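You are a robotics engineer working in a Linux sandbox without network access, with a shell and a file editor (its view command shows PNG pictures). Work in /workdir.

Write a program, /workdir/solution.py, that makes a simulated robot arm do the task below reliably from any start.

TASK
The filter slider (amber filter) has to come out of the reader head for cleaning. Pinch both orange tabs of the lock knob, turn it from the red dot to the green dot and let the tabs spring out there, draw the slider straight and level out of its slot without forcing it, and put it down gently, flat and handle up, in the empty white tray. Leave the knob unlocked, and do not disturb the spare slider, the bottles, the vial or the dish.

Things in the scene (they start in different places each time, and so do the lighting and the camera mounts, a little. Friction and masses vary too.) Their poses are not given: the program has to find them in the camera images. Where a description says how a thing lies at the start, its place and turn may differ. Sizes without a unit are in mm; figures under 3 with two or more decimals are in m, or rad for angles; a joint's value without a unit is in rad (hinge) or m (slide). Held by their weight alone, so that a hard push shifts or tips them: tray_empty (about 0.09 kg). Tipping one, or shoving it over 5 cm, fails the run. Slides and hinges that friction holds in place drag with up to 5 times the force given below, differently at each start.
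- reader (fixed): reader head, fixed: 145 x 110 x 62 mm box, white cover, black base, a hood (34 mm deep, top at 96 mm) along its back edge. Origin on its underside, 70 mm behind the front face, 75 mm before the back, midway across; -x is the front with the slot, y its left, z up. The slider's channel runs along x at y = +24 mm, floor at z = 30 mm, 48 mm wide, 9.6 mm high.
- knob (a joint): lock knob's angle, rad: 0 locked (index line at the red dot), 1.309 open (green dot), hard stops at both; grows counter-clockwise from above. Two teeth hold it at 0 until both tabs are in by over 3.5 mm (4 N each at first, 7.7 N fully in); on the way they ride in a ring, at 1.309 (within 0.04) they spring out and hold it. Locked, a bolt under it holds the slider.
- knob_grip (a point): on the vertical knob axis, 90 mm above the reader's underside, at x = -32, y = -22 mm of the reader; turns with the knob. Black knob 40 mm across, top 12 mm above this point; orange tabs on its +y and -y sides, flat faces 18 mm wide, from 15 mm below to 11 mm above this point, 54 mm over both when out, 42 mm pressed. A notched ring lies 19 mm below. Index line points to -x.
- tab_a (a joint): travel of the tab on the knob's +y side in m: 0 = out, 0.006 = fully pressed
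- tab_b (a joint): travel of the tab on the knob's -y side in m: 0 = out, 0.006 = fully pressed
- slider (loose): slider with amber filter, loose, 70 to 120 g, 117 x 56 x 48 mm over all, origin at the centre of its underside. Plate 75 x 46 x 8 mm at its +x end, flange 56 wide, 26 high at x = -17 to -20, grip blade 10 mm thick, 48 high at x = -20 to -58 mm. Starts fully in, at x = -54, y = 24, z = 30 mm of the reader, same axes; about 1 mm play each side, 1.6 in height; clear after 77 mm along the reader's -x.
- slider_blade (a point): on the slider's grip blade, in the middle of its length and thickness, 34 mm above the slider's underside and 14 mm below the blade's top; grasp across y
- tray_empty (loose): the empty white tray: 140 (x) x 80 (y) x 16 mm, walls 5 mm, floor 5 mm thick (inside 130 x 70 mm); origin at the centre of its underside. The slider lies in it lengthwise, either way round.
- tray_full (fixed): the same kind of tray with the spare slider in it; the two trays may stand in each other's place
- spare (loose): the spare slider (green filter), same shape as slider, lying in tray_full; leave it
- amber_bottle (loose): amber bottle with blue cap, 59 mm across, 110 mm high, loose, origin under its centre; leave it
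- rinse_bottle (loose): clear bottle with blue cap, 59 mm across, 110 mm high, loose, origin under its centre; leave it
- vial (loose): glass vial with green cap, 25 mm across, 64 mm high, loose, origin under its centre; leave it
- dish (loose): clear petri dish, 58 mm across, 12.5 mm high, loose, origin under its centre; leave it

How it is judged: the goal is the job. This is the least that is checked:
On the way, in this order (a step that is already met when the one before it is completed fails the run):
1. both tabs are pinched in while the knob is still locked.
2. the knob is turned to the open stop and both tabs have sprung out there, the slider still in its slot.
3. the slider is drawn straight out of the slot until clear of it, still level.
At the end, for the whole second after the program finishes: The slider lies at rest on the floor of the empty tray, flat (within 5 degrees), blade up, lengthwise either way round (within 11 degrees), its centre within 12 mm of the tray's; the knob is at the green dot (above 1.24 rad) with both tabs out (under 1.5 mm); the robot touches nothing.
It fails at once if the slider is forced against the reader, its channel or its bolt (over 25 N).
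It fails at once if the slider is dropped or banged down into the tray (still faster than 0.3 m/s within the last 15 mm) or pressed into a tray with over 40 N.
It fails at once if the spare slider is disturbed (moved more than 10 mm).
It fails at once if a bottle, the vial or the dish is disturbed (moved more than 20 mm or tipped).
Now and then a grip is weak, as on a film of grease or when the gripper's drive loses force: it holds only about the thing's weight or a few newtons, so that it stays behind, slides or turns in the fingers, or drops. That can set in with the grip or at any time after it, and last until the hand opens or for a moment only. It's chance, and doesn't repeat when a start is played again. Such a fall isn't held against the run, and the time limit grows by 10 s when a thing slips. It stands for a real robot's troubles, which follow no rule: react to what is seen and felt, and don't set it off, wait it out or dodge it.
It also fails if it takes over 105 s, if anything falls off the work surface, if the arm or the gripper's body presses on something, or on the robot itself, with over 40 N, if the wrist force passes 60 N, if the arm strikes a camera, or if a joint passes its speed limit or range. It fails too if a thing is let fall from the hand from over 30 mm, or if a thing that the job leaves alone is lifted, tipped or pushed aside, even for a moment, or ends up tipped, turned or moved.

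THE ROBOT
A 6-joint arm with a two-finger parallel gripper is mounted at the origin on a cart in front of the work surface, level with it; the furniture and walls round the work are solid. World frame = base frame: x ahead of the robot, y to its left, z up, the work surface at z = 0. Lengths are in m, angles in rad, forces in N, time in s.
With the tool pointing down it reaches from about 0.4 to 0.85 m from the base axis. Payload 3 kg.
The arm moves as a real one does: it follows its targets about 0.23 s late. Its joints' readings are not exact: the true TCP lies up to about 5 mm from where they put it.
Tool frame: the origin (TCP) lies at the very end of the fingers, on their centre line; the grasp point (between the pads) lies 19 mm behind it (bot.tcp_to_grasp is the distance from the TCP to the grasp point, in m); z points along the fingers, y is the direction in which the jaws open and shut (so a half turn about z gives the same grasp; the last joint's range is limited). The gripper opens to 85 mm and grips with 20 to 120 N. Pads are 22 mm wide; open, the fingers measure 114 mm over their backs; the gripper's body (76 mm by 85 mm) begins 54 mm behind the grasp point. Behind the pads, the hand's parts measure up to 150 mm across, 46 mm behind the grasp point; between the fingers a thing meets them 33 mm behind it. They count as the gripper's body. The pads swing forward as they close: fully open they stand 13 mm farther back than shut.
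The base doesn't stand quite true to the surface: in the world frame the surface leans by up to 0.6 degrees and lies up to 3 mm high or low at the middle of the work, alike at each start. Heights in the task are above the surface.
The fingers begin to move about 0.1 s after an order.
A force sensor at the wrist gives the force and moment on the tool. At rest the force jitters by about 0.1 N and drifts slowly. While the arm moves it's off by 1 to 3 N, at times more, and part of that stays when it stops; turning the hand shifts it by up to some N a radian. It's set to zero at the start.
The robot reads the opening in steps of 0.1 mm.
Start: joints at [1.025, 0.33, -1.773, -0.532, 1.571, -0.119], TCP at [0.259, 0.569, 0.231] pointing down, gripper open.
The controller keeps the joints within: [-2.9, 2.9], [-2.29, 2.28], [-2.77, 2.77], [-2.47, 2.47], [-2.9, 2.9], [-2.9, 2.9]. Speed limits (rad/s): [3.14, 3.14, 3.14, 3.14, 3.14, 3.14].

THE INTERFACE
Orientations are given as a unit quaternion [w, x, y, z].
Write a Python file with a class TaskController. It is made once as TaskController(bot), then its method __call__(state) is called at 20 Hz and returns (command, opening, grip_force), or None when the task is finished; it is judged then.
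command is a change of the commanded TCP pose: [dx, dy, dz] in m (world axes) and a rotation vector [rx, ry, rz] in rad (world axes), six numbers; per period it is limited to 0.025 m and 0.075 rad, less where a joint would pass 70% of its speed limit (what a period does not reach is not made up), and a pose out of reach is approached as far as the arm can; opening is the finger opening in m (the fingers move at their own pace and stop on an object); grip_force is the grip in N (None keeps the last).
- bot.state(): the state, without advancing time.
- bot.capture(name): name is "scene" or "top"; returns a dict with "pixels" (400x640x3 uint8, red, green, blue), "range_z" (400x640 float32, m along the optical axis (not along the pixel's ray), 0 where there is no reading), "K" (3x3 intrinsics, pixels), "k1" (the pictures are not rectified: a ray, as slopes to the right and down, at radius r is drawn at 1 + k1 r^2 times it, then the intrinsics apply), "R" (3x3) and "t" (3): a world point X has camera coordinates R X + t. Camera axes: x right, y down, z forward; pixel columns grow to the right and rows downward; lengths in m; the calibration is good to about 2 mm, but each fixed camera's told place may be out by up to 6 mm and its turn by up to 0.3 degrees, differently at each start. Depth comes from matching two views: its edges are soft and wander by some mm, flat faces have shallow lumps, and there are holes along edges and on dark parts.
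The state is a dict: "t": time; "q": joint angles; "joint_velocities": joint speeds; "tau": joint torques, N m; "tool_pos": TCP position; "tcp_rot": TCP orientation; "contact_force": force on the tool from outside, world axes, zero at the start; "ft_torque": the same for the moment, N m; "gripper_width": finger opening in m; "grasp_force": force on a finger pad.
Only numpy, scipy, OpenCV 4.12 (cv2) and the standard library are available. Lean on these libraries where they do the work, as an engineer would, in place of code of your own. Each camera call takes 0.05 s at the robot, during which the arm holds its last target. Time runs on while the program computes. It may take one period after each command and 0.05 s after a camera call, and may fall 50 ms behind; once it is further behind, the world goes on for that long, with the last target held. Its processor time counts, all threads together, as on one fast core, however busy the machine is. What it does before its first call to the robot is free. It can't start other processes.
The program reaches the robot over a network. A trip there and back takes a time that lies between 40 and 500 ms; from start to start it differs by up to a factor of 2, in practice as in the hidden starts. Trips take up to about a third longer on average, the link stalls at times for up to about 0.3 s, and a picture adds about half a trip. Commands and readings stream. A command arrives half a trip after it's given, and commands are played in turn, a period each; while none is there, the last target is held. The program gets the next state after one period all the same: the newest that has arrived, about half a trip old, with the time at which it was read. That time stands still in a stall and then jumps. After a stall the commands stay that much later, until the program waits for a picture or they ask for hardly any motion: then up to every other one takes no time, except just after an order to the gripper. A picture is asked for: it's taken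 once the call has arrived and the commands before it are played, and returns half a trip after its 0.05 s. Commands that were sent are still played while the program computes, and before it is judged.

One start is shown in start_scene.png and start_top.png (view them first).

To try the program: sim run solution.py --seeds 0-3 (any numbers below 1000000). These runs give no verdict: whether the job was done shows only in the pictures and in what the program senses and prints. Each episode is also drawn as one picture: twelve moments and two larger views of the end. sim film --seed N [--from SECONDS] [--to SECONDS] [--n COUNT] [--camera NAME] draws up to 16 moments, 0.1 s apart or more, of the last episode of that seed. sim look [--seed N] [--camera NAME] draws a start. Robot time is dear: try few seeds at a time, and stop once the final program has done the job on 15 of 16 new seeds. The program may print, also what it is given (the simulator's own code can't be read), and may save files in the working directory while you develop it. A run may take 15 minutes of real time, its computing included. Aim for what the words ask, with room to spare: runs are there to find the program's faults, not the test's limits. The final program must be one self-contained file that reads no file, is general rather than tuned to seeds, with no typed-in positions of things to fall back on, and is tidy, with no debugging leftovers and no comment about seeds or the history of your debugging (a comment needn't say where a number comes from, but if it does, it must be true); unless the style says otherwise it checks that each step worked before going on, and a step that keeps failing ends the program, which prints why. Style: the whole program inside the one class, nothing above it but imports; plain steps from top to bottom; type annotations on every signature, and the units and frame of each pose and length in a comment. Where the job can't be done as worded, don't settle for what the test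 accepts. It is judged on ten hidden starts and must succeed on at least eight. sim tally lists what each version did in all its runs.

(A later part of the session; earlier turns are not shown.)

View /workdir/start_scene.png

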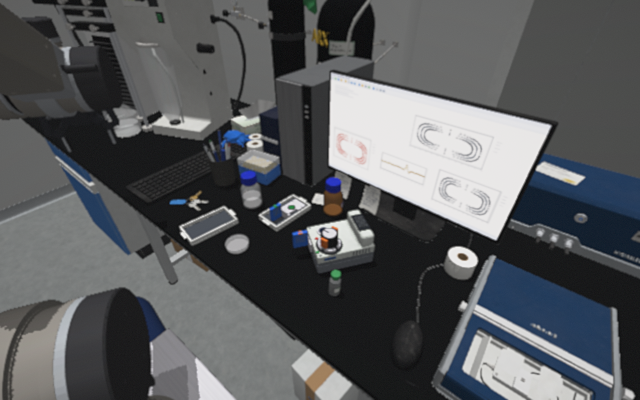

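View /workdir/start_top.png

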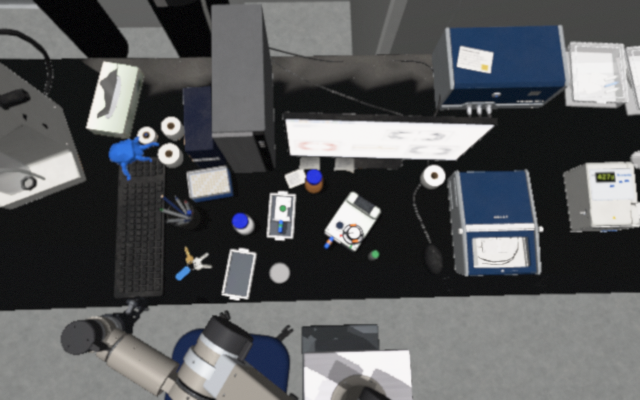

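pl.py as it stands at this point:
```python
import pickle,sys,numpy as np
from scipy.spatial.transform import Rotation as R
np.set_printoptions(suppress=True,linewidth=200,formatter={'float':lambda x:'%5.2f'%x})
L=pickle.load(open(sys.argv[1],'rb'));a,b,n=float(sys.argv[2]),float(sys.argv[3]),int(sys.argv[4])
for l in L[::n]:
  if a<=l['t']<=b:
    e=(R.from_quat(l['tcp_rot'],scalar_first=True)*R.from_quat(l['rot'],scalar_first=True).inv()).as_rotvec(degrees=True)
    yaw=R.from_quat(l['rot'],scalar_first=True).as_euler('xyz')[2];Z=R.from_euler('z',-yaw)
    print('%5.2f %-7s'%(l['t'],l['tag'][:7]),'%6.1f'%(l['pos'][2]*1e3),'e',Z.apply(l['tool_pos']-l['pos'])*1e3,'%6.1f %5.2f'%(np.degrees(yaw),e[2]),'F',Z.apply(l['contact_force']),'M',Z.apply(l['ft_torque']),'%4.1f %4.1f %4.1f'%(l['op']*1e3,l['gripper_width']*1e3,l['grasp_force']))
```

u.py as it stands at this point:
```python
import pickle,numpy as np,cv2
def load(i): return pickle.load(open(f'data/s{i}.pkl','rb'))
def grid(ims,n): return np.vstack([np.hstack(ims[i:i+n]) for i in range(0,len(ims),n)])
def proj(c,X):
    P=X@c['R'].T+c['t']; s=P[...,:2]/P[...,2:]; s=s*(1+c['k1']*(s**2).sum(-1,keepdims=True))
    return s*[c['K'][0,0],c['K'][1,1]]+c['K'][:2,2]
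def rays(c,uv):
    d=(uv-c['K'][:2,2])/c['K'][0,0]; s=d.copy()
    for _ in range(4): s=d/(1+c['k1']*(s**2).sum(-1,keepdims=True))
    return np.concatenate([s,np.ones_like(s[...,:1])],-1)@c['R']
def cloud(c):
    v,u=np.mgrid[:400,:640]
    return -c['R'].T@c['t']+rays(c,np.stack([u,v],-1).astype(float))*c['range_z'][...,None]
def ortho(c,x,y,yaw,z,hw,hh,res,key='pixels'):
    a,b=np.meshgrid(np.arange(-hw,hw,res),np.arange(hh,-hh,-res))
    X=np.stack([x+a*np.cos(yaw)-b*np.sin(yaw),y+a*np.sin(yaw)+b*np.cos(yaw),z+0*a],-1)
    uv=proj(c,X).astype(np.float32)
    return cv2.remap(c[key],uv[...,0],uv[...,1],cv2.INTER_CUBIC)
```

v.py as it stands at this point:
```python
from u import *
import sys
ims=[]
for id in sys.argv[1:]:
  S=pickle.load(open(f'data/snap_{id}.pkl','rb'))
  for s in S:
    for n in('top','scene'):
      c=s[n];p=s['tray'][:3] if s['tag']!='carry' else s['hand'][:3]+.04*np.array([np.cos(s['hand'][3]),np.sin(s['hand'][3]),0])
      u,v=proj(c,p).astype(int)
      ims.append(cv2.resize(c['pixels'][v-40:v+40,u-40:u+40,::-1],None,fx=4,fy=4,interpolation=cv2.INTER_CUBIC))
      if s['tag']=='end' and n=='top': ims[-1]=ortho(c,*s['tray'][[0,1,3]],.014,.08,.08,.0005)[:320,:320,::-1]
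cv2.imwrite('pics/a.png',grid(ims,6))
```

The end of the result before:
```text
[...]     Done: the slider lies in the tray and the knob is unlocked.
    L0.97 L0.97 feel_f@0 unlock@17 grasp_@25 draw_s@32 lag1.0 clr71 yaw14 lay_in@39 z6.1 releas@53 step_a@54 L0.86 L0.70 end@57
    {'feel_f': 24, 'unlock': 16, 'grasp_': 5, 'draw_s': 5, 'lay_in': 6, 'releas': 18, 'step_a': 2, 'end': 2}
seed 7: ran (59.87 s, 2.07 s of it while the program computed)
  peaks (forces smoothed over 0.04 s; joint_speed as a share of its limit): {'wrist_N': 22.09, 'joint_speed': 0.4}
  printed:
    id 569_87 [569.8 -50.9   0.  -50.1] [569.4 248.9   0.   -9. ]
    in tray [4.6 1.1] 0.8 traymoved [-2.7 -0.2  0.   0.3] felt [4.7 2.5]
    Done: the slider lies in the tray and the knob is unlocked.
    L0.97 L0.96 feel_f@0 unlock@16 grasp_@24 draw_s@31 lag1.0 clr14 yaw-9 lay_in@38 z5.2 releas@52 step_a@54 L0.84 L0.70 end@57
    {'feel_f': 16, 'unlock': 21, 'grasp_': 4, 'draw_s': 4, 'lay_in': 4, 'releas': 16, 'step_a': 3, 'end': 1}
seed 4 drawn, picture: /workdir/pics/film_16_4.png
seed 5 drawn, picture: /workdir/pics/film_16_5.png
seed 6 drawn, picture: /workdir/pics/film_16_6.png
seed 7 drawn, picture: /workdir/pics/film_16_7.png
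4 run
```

```bash
cd /workdir; python3 pl.py data/log_612_96.pkl 45 67 7; python3 pl.py data/log_555_85.pkl 9 19 7;  python3 pl.py data/log_569_87.pkl 50 55 4
cat > v.py <<'E'
from u import *
import sys
ims=[]
for id in sys.argv[1:]:
  S=pickle.load(open(f'data/snap_{id}.pkl','rb'));s=S[-1]
  ims.append(ortho(s['v'],*s['tray'][[0,1,3]],.014,.09,.06,.0003)[...,::-1])
for id in sys.argv[1:]:
  S=pickle.load(open(f'data/snap_{id}.pkl','rb'));s=S[-1]
  ims.append(ortho(s['v'],*s['reader'][[0,1,3]],.1,.09,.06,.0003)[...,::-1])
cv2.imwrite('pics/a.png',grid(ims,3))
E
python3 v.py 555_85 500_79 569_87
```

View /workdir/pics/a.png

View /workdir/pics/film_16_4.png

```text
45.22 lay_in_   31.1 e [-0.90  0.12  1.22]   -1.1  0.02 F [-0.16 -0.26 -0.01] M [-0.00  0.01 -0.00]  0.0  9.5 46.0
45.56 lay_in_   30.4 e [ 0.07  0.25  1.96]   -1.1  0.02 F [-0.16 -0.43  0.22] M [-0.00 -0.00  0.00]  0.0  9.5 46.0
45.88 lay_in_   29.7 e [ 0.00  0.39  2.12]   -1.1  0.04 F [-0.22 -0.35  0.46] M [ 0.03 -0.01  0.01]  0.0  9.5 46.0
46.26 lay_in_   29.0 e [-0.20  0.74  2.03]   -1.1  0.08 F [-0.53 -0.28  0.35] M [-0.01  0.03 -0.01]  0.0  9.5 46.0
46.62 lay_in_   28.3 e [ 0.37  0.81  2.39]   -1.1  0.07 F [-0.23 -0.33  0.23] M [-0.00  0.01 -0.01]  0.0  9.5 46.0
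46.96 lay_in_   27.6 e [ 0.26  0.80  2.32]   -1.1  0.08 F [-0.13 -0.32  0.25] M [-0.00  0.00  0.01]  0.0  9.5 46.0
47.27 lay_in_   26.9 e [ 0.17  0.77  2.33]   -1.1  0.01 F [-0.20 -0.60  0.08] M [-0.01  0.01 -0.00]  0.0  9.5 46.0
47.63 lay_in_   26.2 e [ 0.09  0.77  2.26]   -1.1  0.01 F [-0.40 -0.77  0.41] M [-0.02  0.00 -0.01]  0.0  9.5 46.0
48.02 lay_in_   25.5 e [-0.02  0.75  2.11]   -1.1  0.01 F [-0.11 -0.32  0.24] M [-0.01 -0.00  0.00]  0.0  9.5 46.0
48.29 lay_in_   24.8 e [-0.02  0.47  2.26]   -1.1  0.01 F [-0.45 -0.34 -0.08] M [-0.01 -0.00  0.00]  0.0  9.5 46.0
48.62 lay_in_   24.1 e [-0.13  0.45  2.22]   -1.1  0.01 F [-0.14 -0.24  0.27] M [-0.01 -0.00  0.01]  0.0  9.5 46.0
49.03 lay_in_   23.4 e [-0.25  0.44  2.02]   -1.1  0.01 F [ 0.19 -0.25  0.21] M [-0.00  0.00  0.00]  0.0  9.5 46.0
49.38 lay_in_   22.7 e [-0.27  0.42  2.07]   -1.1  0.01 F [-0.22 -0.22  1.58] M [ 0.01 -0.05  0.01]  0.0  9.5 46.1
49.73 lay_in_   22.0 e [ 0.45 -0.13  2.43]   -1.1 -0.06 F [-0.46 -0.10  3.74] M [ 0.02 -0.16 -0.01]  0.0  9.5 46.4
50.11 lay_in_   25.3 e [ 0.66 -0.07 -1.37]   -1.1 -0.06 F [-1.57 -0.43  8.20] M [ 0.04 -0.35 -0.01]  0.0  9.5 47.1
50.47 lay_in_   28.2 e [ 2.23  1.27 -4.65]   -1.1 -0.06 F [-2.52 -0.42 10.23] M [ 0.03 -0.46 -0.02]  0.0  9.5 47.5
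50.81 lay_in_   28.2 e [ 6.96  5.97 -4.57]   -1.1 -0.06 F [-1.65 -0.67  8.68] M [ 0.05 -0.55 -0.00]  0.0  9.5 47.5
51.15 lay_in_   28.2 e [ 7.87  5.97  0.85]   -1.1  0.02 F [ 1.39  0.47  0.65] M [ 0.07 -0.11  0.01]  0.0  9.5 46.0
51.51 lay_in_   28.2 e [ 0.70  0.89 -0.13]   -1.1  0.00 F [ 0.05  0.08  0.46] M [-0.01 -0.01  0.01]  0.0  9.5 46.0
51.85 lay_in_   28.2 e [ 0.09  0.10  0.44]   -1.1  0.00 F [ 0.19 -0.28  0.32] M [-0.01  0.00 -0.01]  0.0  9.5 46.0
52.21 lay_in_   28.2 e [ 0.05  0.34  0.53]   -1.1  0.00 F [ 0.27 -0.16  0.14] M [-0.01 -0.03  0.00]  0.0  9.5 46.0
52.52 lay_in_   27.5 e [ 0.06  0.35  1.27]   -1.1  0.01 F [-0.08 -0.04  0.02] M [ 0.00 -0.01  0.00]  0.0  9.5 46.0
52.82 lay_in_   26.8 e [ 0.07  0.31  1.97]   -1.1  0.00 F [-0.00 -0.10 -0.08] M [-0.00  0.01 -0.01]  0.0  9.5 46.0
53.24 lay_in_   26.1 e [ 0.48  0.37  3.10]   -1.1  0.00 F [-0.43 -0.02 -0.05] M [ 0.01  0.01  0.01]  0.0  9.5 46.0
53.60 lay_in_   25.4 e [ 0.94  0.43  4.29]   -1.1  0.00 F [-0.01 -0.00  0.29] M [-0.01  0.03 -0.00]  0.0  9.5 46.0
53.92 lay_in_   24.7 e [ 0.02  0.33  2.45]   -1.1  0.00 F [-0.31 -0.02  0.02] M [ 0.01  0.05 -0.01]  0.0  9.5 46.0
54.28 lay_in_   24.0 e [-0.21  0.28  2.02]   -1.1  0.01 F [-0.30  0.11  1.29] M [ 0.01  0.05 -0.01]  0.0  9.5 46.1
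54.66 lay_in_   23.3 e [-0.53  0.24  1.63]   -1.1  0.00 F [-0.33  0.21  0.21] M [ 0.02 -0.03 -0.01]  0.0  9.5 46.0
55.00 lay_in_   22.6 e [-0.37  0.24  1.90]   -1.1  0.00 F [-1.28  0.10  3.37] M [ 0.02 -0.12 -0.01]  0.0  9.5 46.4
55.34 lay_in_   24.6 e [-0.31  0.28 -0.58]   -1.1  0.00 F [-2.45 -0.02  7.70] M [ 0.05 -0.31 -0.01]  0.0  9.5 47.1
55.72 lay_in_   28.3 e [ 0.37  0.29 -4.84]   -1.1  0.00 F [-2.03  0.21  8.83] M [ 0.09 -0.50  0.01]  0.0  9.5 47.4
56.02 lay_in_   28.2 e [ 5.58  0.31 -4.81]   -1.1  0.01 F [-1.98  0.19  9.25] M [ 0.09 -0.49 -0.01]  0.0  9.5 47.4
56.30 lay_in_   28.2 e [ 5.46  0.28 -2.96]   -1.1  0.00 F [-0.60  0.06 -0.41] M [ 0.01  0.01 -0.01]  0.0  9.5 46.0
56.73 lay_in_   28.2 e [ 0.96 -0.28 -0.56]   -1.1  0.01 F [ 0.18 -0.22 -0.38] M [-0.01 -0.01 -0.01]  0.0  9.5 46.0
57.10 lay_in_   28.2 e [ 0.16 -0.38  0.33]   -1.1  0.01 F [-0.19 -0.18 -0.14] M [-0.00 -0.00  0.00]  0.0  9.5 46.0
57.44 lay_in_   28.2 e [ 0.22 -0.36  0.52]   -1.1  0.01 F [-0.12 -0.20 -0.22] M [-0.00 -0.00  0.01]  0.0  9.5 46.0
57.81 lay_in_   27.6 e [ 0.25 -0.40  1.16]   -1.1 -0.07 F [ 0.01  0.08 -0.00] M [ 0.01 -0.01  0.01]  0.0  9.5 46.0
58.11 lay_in_   26.9 e [ 0.26 -0.39  1.87]   -1.1 -0.07 F [ 0.02 -0.03 -0.01] M [-0.01 -0.02  0.00]  0.0  9.5 46.0
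58.49 lay_in_   26.2 e [ 0.42  0.08  2.89]   -1.1  0.01 F [ 0.03 -0.13  0.13] M [ 0.00 -0.00  0.01]  0.0  9.5 46.0
58.85 lay_in_   25.5 e [ 0.86  0.25  4.10]   -1.1  0.02 F [-0.22  0.37  0.29] M [-0.01  0.02  0.00]  0.0  9.5 46.0
59.21 lay_in_   24.8 e [ 0.07  0.17  2.54]   -1.1  0.02 F [-0.40  0.51  0.07] M [ 0.00 -0.01 -0.02]  0.0  9.5 46.0
59.55 lay_in_   24.1 e [-0.11  0.15  2.19]   -1.1  0.02 F [-0.86  0.07  4.64] M [-0.00  0.26  0.01]  0.0  9.5 46.6
59.91 lay_in_   28.3 e [ 0.18  0.17 -2.19]   -1.1  0.02 F [-3.74 -0.41 14.97] M [-0.08  1.03 -0.01]  0.0  9.5 48.0
60.25 lay_in_   30.3 e [-1.68  0.24 -4.30]   -1.1  0.02 F [-3.71  0.02 20.90] M [-0.06  1.13  0.01]  0.0  9.5 49.1
60.55 lay_in_   30.3 e [-5.51  0.24 -4.07]   -1.1  0.02 F [-1.20  0.27  8.00] M [ 0.01  0.29 -0.01]  0.0  9.5 47.3
60.96 lay_in_   30.3 e [-6.92  0.07 -2.13]   -1.1  0.02 F [-0.61 -0.20 -0.38] M [-0.00  0.02 -0.01]  0.0  9.5 46.2
61.31 lay_in_   30.3 e [-0.86  0.82  0.59]   -1.1  0.02 F [-0.25  0.30  0.09] M [-0.01 -0.01 -0.00]  0.0  9.5 46.2
61.65 lay_in_   30.3 e [-0.04  0.91  0.95]   -1.1  0.02 F [-0.46 -0.03  0.28] M [-0.02 -0.01 -0.01]  0.0  9.5 46.2
61.98 lay_in_   30.2 e [ 0.05  0.95  1.10]   -1.1  0.02 F [-0.09  0.01  0.04] M [ 0.01 -0.01  0.01]  0.0  9.5 46.2
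62.33 lay_in_   29.5 e [ 0.08  1.03  1.82]   -1.1  0.03 F [ 0.21 -0.16 -0.13] M [-0.01 -0.00 -0.01]  0.0  9.5 46.2
62.70 lay_in_   28.8 e [ 0.29  0.27  2.53]   -1.1 -0.01 F [-0.04 -0.09 -0.06] M [ 0.00  0.00 -0.01]  0.0  9.5 46.2
63.07 lay_in_   28.1 e [-0.01  0.24  2.55]   -1.1 -0.01 F [ 0.15 -0.23  0.05] M [-0.00 -0.01  0.00]  0.0  9.5 46.2
63.41 lay_in_   27.4 e [-0.97  0.11  1.10]   -1.1 -0.01 F [ 0.24  0.09  0.03] M [ 0.02 -0.01  0.01]  0.0  9.5 46.2
63.77 lay_in_   26.7 e [ 0.31  0.27  2.15]   -1.1 -0.01 F [ 0.54 -0.04  0.02] M [ 0.02 -0.02  0.01]  0.0  9.5 46.2
64.11 lay_in_   26.0 e [ 0.36  0.26  2.26]   -1.1 -0.01 F [ 0.32 -0.14  0.28] M [-0.00 -0.01  0.01]  0.0  9.5 46.2
64.46 lay_in_   25.3 e [ 0.28  0.25  2.23]   -1.1 -0.01 F [ 0.73 -0.21  0.17] M [ 0.00 -0.02  0.01]  0.0  9.5 46.2
64.78 lay_in_   24.6 e [ 0.20  0.25  2.25]   -1.1 -0.01 F [ 0.40  0.21  0.30] M [ 0.03 -0.01  0.02]  0.0  9.5 46.2
65.12 lay_in_   23.9 e [ 0.12  0.23  2.21]   -1.1 -0.01 F [ 0.38 -0.10  0.14] M [ 0.00 -0.01  0.02]  0.0  9.5 46.2
65.49 lay_in_   23.2 e [ 0.01  0.20  2.11]   -1.1 -0.01 F [ 0.53  0.34  0.16] M [ 0.02 -0.03 -0.00]  0.0  9.5 46.2
65.84 lay_in_   22.5 e [-0.13  0.19  2.02]   -1.1 -0.01 F [ 0.46  0.30  0.19] M [ 0.02 -0.02  0.01]  0.0  9.5 46.2
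66.21 lay_in_   21.8 e [-0.07  0.20  2.14]   -1.1 -0.01 F [-0.49 -0.04  4.15] M [ 0.02 -0.20 -0.01]  0.0  9.5 46.5
66.56 lay_in_   24.9 e [ 0.50  0.28 -1.30]   -1.1 -0.01 F [-1.41  0.20  7.04] M [ 0.02 -0.31 -0.01]  0.0  9.5 47.0
66.90 lay_in_   27.8 e [ 2.11  0.33 -4.56]   -1.1 -0.01 F [-1.75 -0.12  9.77] M [ 0.02 -0.41  0.01]  0.0  9.5 47.3
 9.14 feel_fo   81.5 e [ 0.10 -0.00  0.55]   -3.8 -0.06 F [ 0.08 -0.14 -0.01] M [ 0.00  0.01  0.02] 50.0 54.0  0.0
 9.49 feel_fo   81.5 e [ 0.11  0.00  0.55]   -3.8 -0.06 F [ 0.09  0.00  0.22] M [-0.00 -0.00 -0.00] 47.6 51.6  0.0
 9.82 feel_fo   81.5 e [ 0.09 -0.02  0.55]   -3.8 -0.07 F [-0.03  0.05  0.12] M [ 0.01  0.01 -0.00] 45.1 49.4  0.0
10.20 feel_fo   81.5 e [ 0.10  0.01  0.55]   -3.8 -0.06 F [ 0.09 -0.08 -0.09] M [-0.00 -0.00 -0.00] 42.7 46.9  0.0
10.53 feel_fo   81.5 e [ 0.09 -0.00  0.54]   -3.8 -0.06 F [ 0.18  0.04 -0.08] M [-0.01  0.00 -0.01] 40.2 44.5  0.0
10.90 feel_fo   81.5 e [ 0.15  0.37  0.59]   -3.8 -0.03 F [-2.14 10.66  7.71] M [ 2.13  0.38  0.08] 85.0 42.2  5.4
11.24 feel_fo   81.5 e [ 0.19  1.32  0.63]  -10.8  7.00 F [-9.06 16.75 15.39] M [ 3.38  1.75  0.18] 85.0 39.7  9.0
11.58 feel_fo   81.5 e [ 0.27  0.15  0.66]  -31.8 27.96 F [ 0.02  0.36  0.09] M [ 0.01  0.03 -0.01] 85.0 71.9  0.0
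11.93 feel_fo   81.5 e [ 0.98 -0.40  0.67]  -58.3 47.86 F [ 0.60  0.33  0.17] M [ 0.01 -0.04 -0.05] 85.0 85.0  0.0
12.26 feel_fo   81.5 e [ 1.53 -0.08  0.68]  -81.8 53.57 F [ 0.75  0.77  0.66] M [ 0.02 -0.07 -0.05] 85.0 85.0  0.0
12.64 feel_fo   81.5 e [ 1.78  0.22  0.67]  -93.5 37.21 F [ 3.00  1.23 -0.25] M [ 0.05 -0.16 -0.13] 85.0 85.0  0.0
12.99 feel_fo   81.5 e [ 0.99  0.22  0.65]  -93.8 14.14 F [ 3.30 -0.35 -0.05] M [ 0.03 -0.19 -0.13] 85.0 85.0  0.0
13.35 feel_fo   81.5 e [ 0.67  0.20  0.63]  -93.8  1.63 F [ 3.78  0.06  0.02] M [-0.00 -0.27 -0.17] 79.3 85.0  0.0
13.63 feel_fo   81.5 e [ 0.13  0.20  0.66]  -93.8  0.15 F [ 4.08 -0.15 -0.20] M [ 0.00 -0.24 -0.16] 79.3 79.5  0.0
14.03 feel_fo   81.5 e [-0.30 -0.25  0.19]  -93.8  0.01 F [ 4.09 -0.05  0.22] M [-0.01 -0.25 -0.16] 79.3 79.3  0.0
14.40 feel_fo   81.5 e [-0.33 -0.41  0.03]  -93.8  0.00 F [-0.09  0.16  0.21] M [-0.00 -0.01  0.00] 76.6 79.3  0.0
14.71 feel_fo   81.5 e [-0.33 -0.45 -0.02]  -93.8  0.00 F [-0.12 -0.03  0.14] M [-0.03 -0.03  0.01] 73.4 78.5  0.0
15.08 feel_fo   81.5 e [-0.30 -0.46 -0.03]  -93.8  0.00 F [-0.13 -0.06  0.04] M [ 0.00 -0.00  0.01] 70.3 75.3  0.0
15.41 feel_fo   81.5 e [-0.31 -0.46 -0.02]  -93.8 -0.00 F [ 0.07 -0.17  0.06] M [-0.02  0.01 -0.01] 67.1 72.3  0.0
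15.76 feel_fo   81.5 e [-0.35 -0.45 -0.02]  -93.8  0.00 F [-0.15 -0.23 -0.08] M [-0.00  0.02  0.01] 64.0 69.8  0.0
16.14 feel_fo   81.5 e [-0.33 -0.46 -0.04]  -93.8  0.00 F [-0.12 -0.22  0.10] M [-0.02 -0.01  0.02] 60.8 66.2  0.0
16.49 feel_fo   81.5 e [-0.33 -0.48 -0.05]  -93.8  0.00 F [-0.12 -0.15  0.00] M [-0.02 -0.00 -0.01] 57.7 63.2  0.0
16.85 unlock    81.5 e [-0.34 -1.02  0.01]  -93.8  0.00 F [-0.42  3.67  3.67] M [ 0.80  0.11  0.00] 66.0 60.0  1.9
17.18 unlock    81.5 e [-0.34 -2.78  0.00]  -93.8  0.00 F [-0.78  4.77  4.90] M [ 1.02  0.18  0.01] 66.0 57.0  2.5
17.52 unlock    81.5 e [-0.26 -2.42  0.15]  -93.8 -0.00 F [ 0.05 -0.09 -0.02] M [-0.01 -0.02  0.00] 66.0 66.0  0.0
17.87 unlock    82.0 e [-0.20  0.30  1.30]  -93.8 -0.02 F [-0.01  0.14 -0.54] M [-0.01  0.01 -0.01] 56.1 66.0  0.0
18.20 unlock    83.5 e [-0.48  0.18 -1.11]  -93.8  0.01 F [ 0.27  0.14 -0.03] M [-0.00 -0.00 -0.01] 49.0 61.3  0.0
18.59 unlock    84.5 e [-0.53 -0.00 -2.41]  -93.8  0.00 F [-0.12  0.59  8.42] M [ 0.06  0.01 -0.03] 44.1 52.7  4.6
18.93 unlock    84.5 e [-0.53 -0.02 -2.80]  -93.8  0.00 F [ 0.20  0.53 12.45] M [ 0.09 -0.04 -0.05] 34.9 46.4  6.6
50.07 lay_in_   23.6 e [ 0.24 -0.07  1.89]   -9.0  0.02 F [ 0.42 -0.35  0.31] M [-0.00 -0.04 -0.01]  0.0  9.5 46.1
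50.27 lay_in_   23.2 e [ 0.19 -0.08  1.88]   -9.0  0.03 F [ 0.59 -0.14  0.40] M [ 0.01 -0.04 -0.00]  0.0  9.5 46.1
50.47 lay_in_   22.8 e [ 0.14 -0.13  1.80]   -9.0  0.02 F [ 0.69 -0.26  0.42] M [-0.01 -0.05 -0.01]  0.0  9.5 46.1
50.67 lay_in_   22.4 e [ 0.08 -0.14  1.74]   -9.0  0.03 F [ 0.32  0.06  0.40] M [-0.00 -0.02 -0.01]  0.0  9.5 46.1
50.87 lay_in_   22.0 e [ 0.04 -0.17  1.74]   -9.0  0.02 F [ 0.23 -0.09  0.56] M [-0.01 -0.01 -0.02]  0.0  9.5 46.1
51.08 lay_in_   21.6 e [-0.03 -0.23  1.65]   -9.0  0.02 F [ 0.29 -0.06  0.48] M [-0.01 -0.01 -0.01]  0.0  9.5 46.1
51.23 lay_in_   21.2 e [ 0.51  0.07  2.18]   -9.0  0.03 F [ 0.34 -0.16  0.50] M [-0.01 -0.02 -0.01]  0.0  9.5 46.1
51.46 lay_in_   20.8 e [ 0.44  0.04  2.06]   -9.0  0.03 F [ 0.24 -0.17  0.35] M [ 0.03 -0.01  0.01]  0.0  9.5 46.1
51.67 lay_in_   20.4 e [ 0.39 -0.01  1.98]   -9.0 -0.04 F [ 0.25  0.01  0.67] M [-0.01 -0.01  0.01]  0.0  9.5 46.1
51.83 lay_in_   20.0 e [ 0.34 -0.05  2.03]   -9.0 -0.04 F [ 0.36  0.15  0.65] M [ 0.02 -0.03  0.00]  0.0  9.5 46.1
52.05 lay_in_   19.6 e [ 0.28 -0.07  1.94]   -9.0 -0.04 F [ 0.47 -0.26  0.65] M [-0.01 -0.02  0.00]  0.0  9.5 46.1
52.27 lay_in_   19.2 e [ 0.32 -0.02  2.04]   -9.0 -0.04 F [-0.39 -0.47  3.86] M [-0.01  0.05  0.00]  0.0  9.5 46.6
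52.48 release   21.2 e [ 0.48  0.07 -0.06]   -9.0 -0.04 F [-1.62 -1.09  9.68] M [-0.01  0.19 -0.00]  0.0  9.5 47.4
52.67 release   21.2 e [ 0.65  0.15 -0.11]   -9.0 -0.04 F [-2.77 -1.28 13.87] M [-0.08  0.31 -0.01]  1.2  9.5 47.9
52.88 release   21.2 e [ 0.73  0.19 -0.12]   -9.0 -0.05 F [-3.20 -1.26 14.92] M [-0.10  0.37 -0.03]  8.7  9.5 48.2
53.08 release   21.2 e [ 0.75  0.18 -0.12]   -9.0 -0.04 F [-3.32 -1.23 15.09] M [-0.11  0.37 -0.02] 17.6  9.5 48.2
53.26 release   21.2 e [ 0.73  0.17 -0.13]   -9.0 -0.05 F [-3.10 -1.31 14.98] M [-0.12  0.36 -0.02] 22.0  9.5 48.2
53.48 release   21.2 e [ 0.65  0.13 -0.25]   -9.0 -0.04 F [-0.32 -0.56 -0.09] M [-0.02  0.01  0.01] 22.0 12.4  0.0
53.67 release   21.2 e [ 0.54  0.09 -0.35]   -9.0 -0.04 F [ 0.10 -0.37  1.38] M [ 0.00 -0.04 -0.00] 22.0 19.9  0.0
53.83 step_as   30.1 e [-0.03 -0.17 -10.06]   -9.0 -0.04 F [-0.04 -0.27  1.11] M [ 0.00 -0.03 -0.01] 22.0 22.0  0.0
54.08 step_as   53.4 e [ 0.37  0.16 -32.25]   -9.0 -0.04 F [ 0.14 -0.03  1.09] M [ 0.01 -0.04 -0.01] 22.0 22.0  0.0
54.25 step_as   85.4 e [ 0.74  0.48 -63.62]   -9.0 -0.05 F [ 0.14 -0.14  0.60] M [-0.00 -0.03 -0.02] 22.0 22.0  0.0
54.48 step_as  120.9 e [ 1.88  1.26 -90.41]   -9.0 -0.04 F [-0.33  0.14  0.13] M [-0.01 -0.02 -0.01] 22.0 22.0  0.0
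54.68 step_as  154.4 e [ 3.15  2.08 -102.01]   -9.0 -0.04 F [ 0.31  0.15  0.27] M [-0.00 -0.04 -0.01] 22.0 22.0  0.0
54.82 step_as  180.3 e [ 2.60  1.92 -109.58]   -9.0 -0.05 F [ 1.42 -0.59 -0.14] M [ 0.01 -0.06 -0.00] 22.0 22.0  0.0
```

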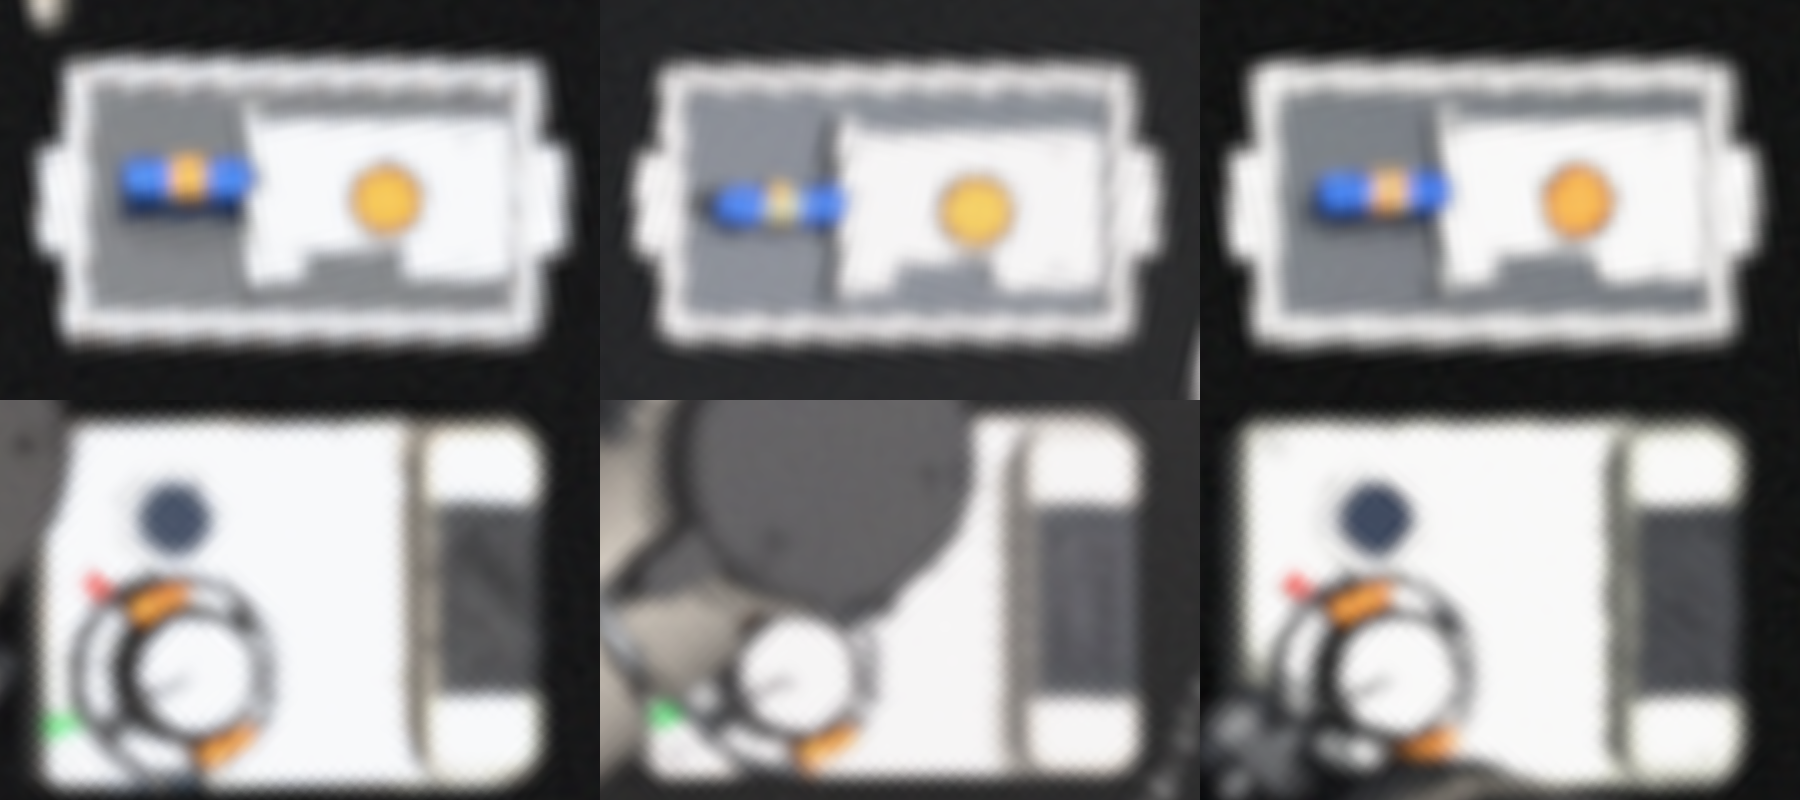

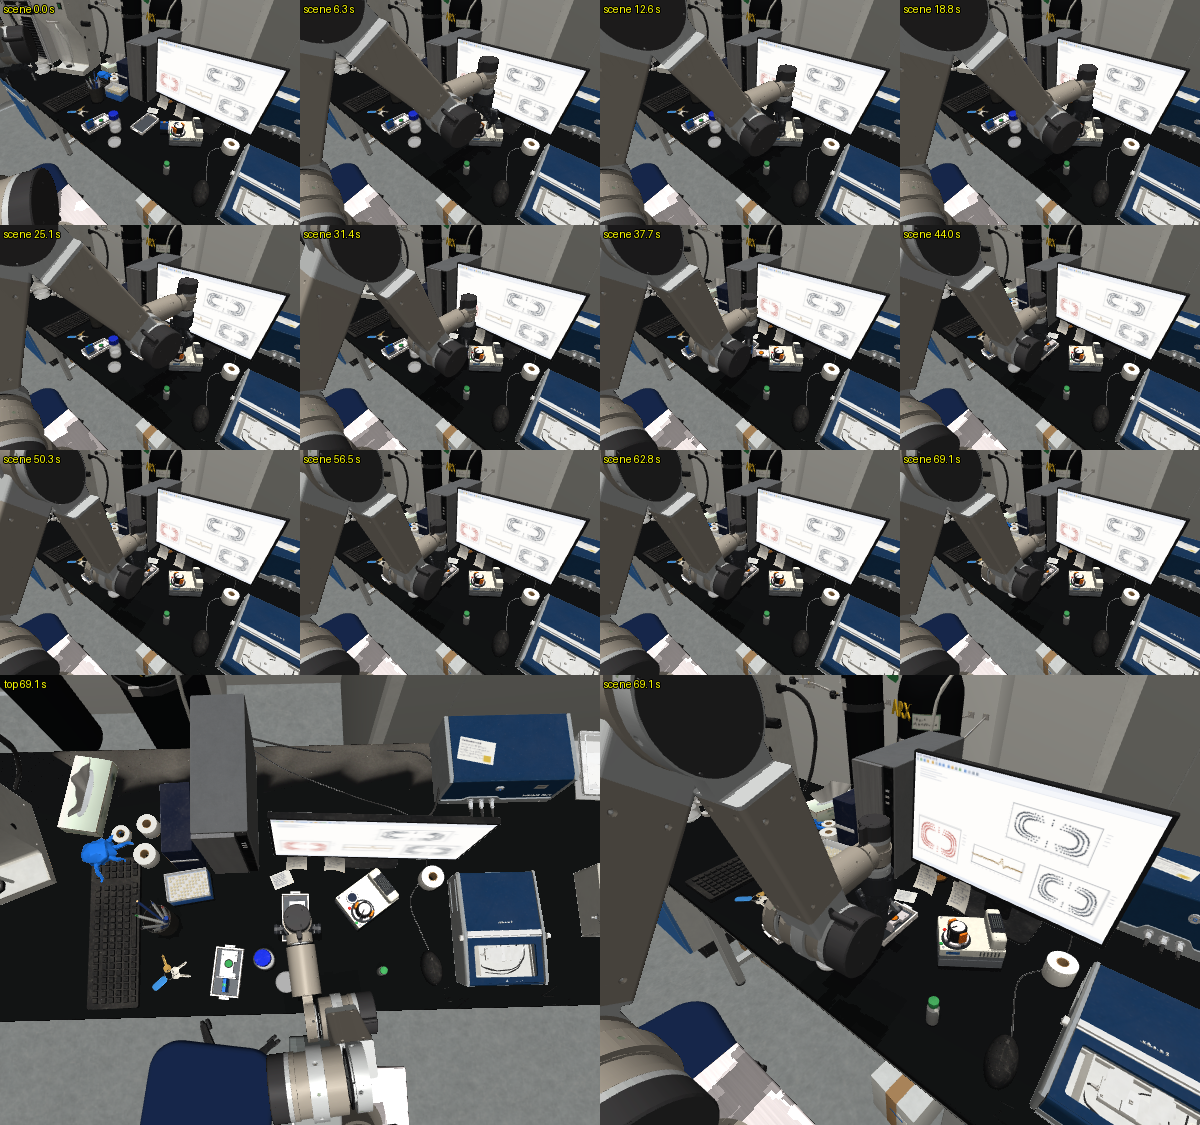

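```bash
cd /workdir; python3 pl.py data/log_612_96.pkl 29.5 45 7; cat > v4.py <<'E'
from u import *
ims=[]
for id in '612_96 555_85 500_79 569_87'.split():
  s=pickle.load(open(f'data/snap_{id}.pkl','rb'))[0]
  im=ortho(s['v'],*s['hand'][[0,1,3]],s['hand'][2]-.004,.12,.06,.0003)[...,::-1].copy()
  cv2.rectangle(im,(400+68,200-77),(400+320,200+77),(0,0,255));ims.append(im)
  L=pickle.load(open(f'data/log_{id}.pkl','rb'))
cv2.imwrite('pics/a.png',grid(ims,2))
E
python3 v4.py
```

View /workdir/pics/a.png

```text
29.73 grasp_s   42.2 e [-0.12 -0.02  0.14]  -55.1  0.00 F [-0.46 -0.38  2.68] M [ 0.01  0.02 -0.02]  0.0  9.8 20.6
30.05 grasp_s   42.2 e [-0.11 -0.03  0.14]  -55.1 -0.00 F [-0.19  0.02  0.54] M [ 0.08  0.03  0.01]  0.0  9.8 20.3
30.43 grasp_s   42.4 e [-0.14 -0.02 -0.08]  -55.1  0.00 F [-0.18  0.18  0.50] M [ 0.09  0.04  0.02]  0.0  9.8 20.3
30.80 grasp_s   42.9 e [-0.11 -0.00 -0.54]  -55.1  0.00 F [-0.29  0.12  0.54] M [ 0.07 -0.00  0.00]  0.0  9.8 20.3
31.16 draw_sl   42.9 e [-0.06 -0.00 -0.54]  -55.1  0.01 F [-0.11  0.14  0.52] M [ 0.08  0.04 -0.01]  0.0  9.8 20.3
31.48 draw_sl   42.9 e [ 0.77  0.16  0.02]  -55.1  0.00 F [-0.16 -0.23 -1.10] M [-0.00  0.01  0.01]  0.0  9.8 20.0
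31.86 draw_sl   42.9 e [ 2.18  0.44  1.00]  -55.1  0.00 F [-0.03 -1.06 -1.20] M [-0.16  0.01 -0.06]  0.0  9.8 20.0
32.18 draw_sl   42.9 e [ 3.00  0.20  0.72]  -55.1 -0.02 F [-0.01 -0.34 -0.91] M [-0.03 -0.03 -0.01]  0.0  9.8 20.1
32.50 draw_sl   42.9 e [ 4.82  0.31  0.56]  -55.1  0.02 F [-0.13 -0.52 -1.32] M [-0.04 -0.02 -0.02]  0.0  9.8 20.1
32.92 draw_sl   42.9 e [ 7.32 -0.10  0.06]  -55.1  0.03 F [-0.03 -0.50 -0.86] M [ 0.01 -0.04  0.01]  0.0  9.8 20.1
33.20 draw_sl   42.9 e [10.70 -0.32 -0.21]  -55.1 -0.00 F [-0.03 -0.04 -0.82] M [-0.02  0.01 -0.02]  0.0  9.8 20.1
33.60 draw_sl   42.9 e [12.05  0.16  0.40]  -55.1  0.00 F [-0.08 -0.21 -1.25] M [-0.01 -0.00 -0.02]  0.0  9.8 20.0
33.84 draw_sl   43.0 e [14.00  0.22  0.48]  -55.1  0.00 F [ 0.08  0.26 -1.08] M [-0.04 -0.01 -0.03]  0.0  9.8 20.0
34.28 draw_sl   43.0 e [12.70  0.23  0.51]  -55.1 -0.00 F [-0.03 -0.67 -0.98] M [-0.12 -0.00 -0.06]  0.0  9.8 20.0
34.67 draw_sl   43.0 e [13.67  0.23  0.51]  -55.1 -0.00 F [ 0.41 -0.83 -0.98] M [-0.16 -0.03 -0.09]  0.0  9.8 20.0
34.92 draw_sl   43.0 e [15.38  0.25  0.53]  -55.1 -0.00 F [ 0.27 -1.10 -1.34] M [-0.16 -0.02 -0.08]  0.0  9.8 20.0
35.36 draw_sl   43.0 e [13.91  0.24  0.51]  -55.1 -0.00 F [ 0.31 -1.08 -1.47] M [-0.25 -0.06 -0.12]  0.0  9.8 20.1
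35.68 draw_sl   43.0 e [14.31  0.25  0.52]  -55.1 -0.00 F [ 0.15 -1.06 -1.48] M [-0.28 -0.06 -0.14]  0.0  9.8 20.1
36.07 draw_sl   43.1 e [13.76  0.26  0.53]  -55.1  0.00 F [ 0.16 -1.42 -1.22] M [-0.34 -0.06 -0.16]  0.0  9.8 20.1
36.40 draw_sl   43.1 e [14.03  0.27  0.53]  -55.1  0.00 F [ 0.52 -1.77 -1.23] M [-0.39 -0.06 -0.17]  0.0  9.8 20.2
36.76 draw_sl   43.1 e [13.90  0.26  0.53]  -55.1  0.00 F [ 0.63 -1.74 -1.28] M [-0.42 -0.07 -0.21]  0.0  9.8 20.3
37.06 draw_sl   43.1 e [14.87  0.15  0.54]  -55.1  0.01 F [ 0.30 -1.52 -1.84] M [-0.37 -0.07 -0.17]  0.0  9.8 20.2
37.27 draw_sl   43.1 e [17.13  0.17  0.54]  -55.1  0.00 F [ 0.01 -2.11 -1.34] M [-0.37 -0.07 -0.18]  0.0  9.8 20.2
37.82 draw_sl   43.1 e [ 8.28  0.33  0.67]  -55.1  0.03 F [-0.23  0.42 -1.94] M [ 0.03  0.06 -0.01]  0.0  9.8 20.0
38.83 lay_in_   56.0 e [-0.11  0.25 -12.34]  -55.1  0.00 F [ 0.32 -0.07 -1.30] M [-0.01  0.01 -0.01]  0.0  9.8 20.0
39.23 lay_in_  101.5 e [-0.25  0.50 -57.86]  -55.1  0.00 F [ 0.35  0.07 -1.12] M [-0.02  0.02 -0.01]  0.0  9.5 45.8
39.61 lay_in_  149.4 e [ 0.07  1.50 -93.79]  -55.1  0.00 F [-0.33  0.96 -2.11] M [ 0.02  0.02 -0.01]  0.0  9.5 45.8
39.96 lay_in_  167.4 e [-2.34 -2.51 -75.96]  -54.7 -0.35 F [-0.31 -0.26 -1.23] M [ 0.00  0.03 -0.01]  0.0  9.5 45.8
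40.19 lay_in_  167.5 e [ 5.16 -13.91 -43.59]  -37.5 -17.54 F [-0.48  0.07 -1.61] M [ 0.01  0.00 -0.01]  0.0  9.5 45.8
40.65 lay_in_  167.6 e [ 3.03 -36.21 -3.87]  -11.8 -43.19 F [ 0.15  0.96 -1.23] M [ 0.03  0.01  0.01]  0.0  9.5 45.8
40.99 lay_in_  166.7 e [-2.61 -36.46  1.72]   -1.1 -42.29 F [-1.23 -0.24 -1.27] M [-0.00  0.06 -0.01]  0.0  9.5 46.0
41.34 lay_in_  122.1 e [-0.75 -16.19 50.27]   -1.1 -18.24 F [-1.44 -1.07 -0.56] M [-0.03  0.10  0.03]  0.0  9.5 46.0
41.71 lay_in_   71.5 e [-0.64 -2.81 99.25]   -1.1 -2.18 F [-3.18 -1.30 -0.92] M [-0.07  0.09  0.03]  0.0  9.5 46.0
42.04 lay_in_   67.7 e [ 3.15 -0.28 73.24]   -1.1 -0.22 F [-3.13 -1.87 -0.74] M [-0.07  0.12  0.04]  0.0  9.5 46.0
42.32 lay_in_   62.2 e [ 3.63  0.07 35.97]   -1.1 -0.11 F [-2.49 -1.38 -1.32] M [-0.05  0.11  0.04]  0.0  9.5 46.0
42.76 lay_in_   48.0 e [ 0.96 -0.01 22.13]   -1.1  0.00 F [-2.34 -1.63 -1.36] M [-0.04  0.11  0.05]  0.0  9.5 46.0
43.10 lay_in_   35.3 e [ 0.21 -0.07 29.60]   -1.1  0.01 F [-2.57 -1.23 -1.13] M [-0.05  0.10  0.04]  0.0  9.5 46.0
43.47 lay_in_   32.7 e [ 0.10 -0.04 18.96]   -1.1  0.02 F [-3.08 -1.54 -1.23] M [-0.04  0.12  0.04]  0.0  9.5 46.0
43.81 lay_in_   32.7 e [-0.30  0.22  5.76]   -1.1  0.02 F [-2.26 -1.56 -1.39] M [-0.07  0.11  0.03]  0.0  9.5 46.0
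44.17 lay_in_   32.7 e [-0.64  0.16  0.48]   -1.1  0.02 F [-2.36 -1.54 -1.32] M [-0.05  0.09  0.03]  0.0  9.5 46.0
44.51 lay_in_   32.5 e [-0.68  0.15  0.32]   -1.1  0.02 F [-0.06 -0.13  0.02] M [ 0.00 -0.00  0.00]  0.0  9.5 46.0
44.85 lay_in_   31.8 e [-0.66  0.15  1.01]   -1.1  0.02 F [-0.08  0.02  0.11] M [ 0.01  0.01 -0.01]  0.0  9.5 46.0
```

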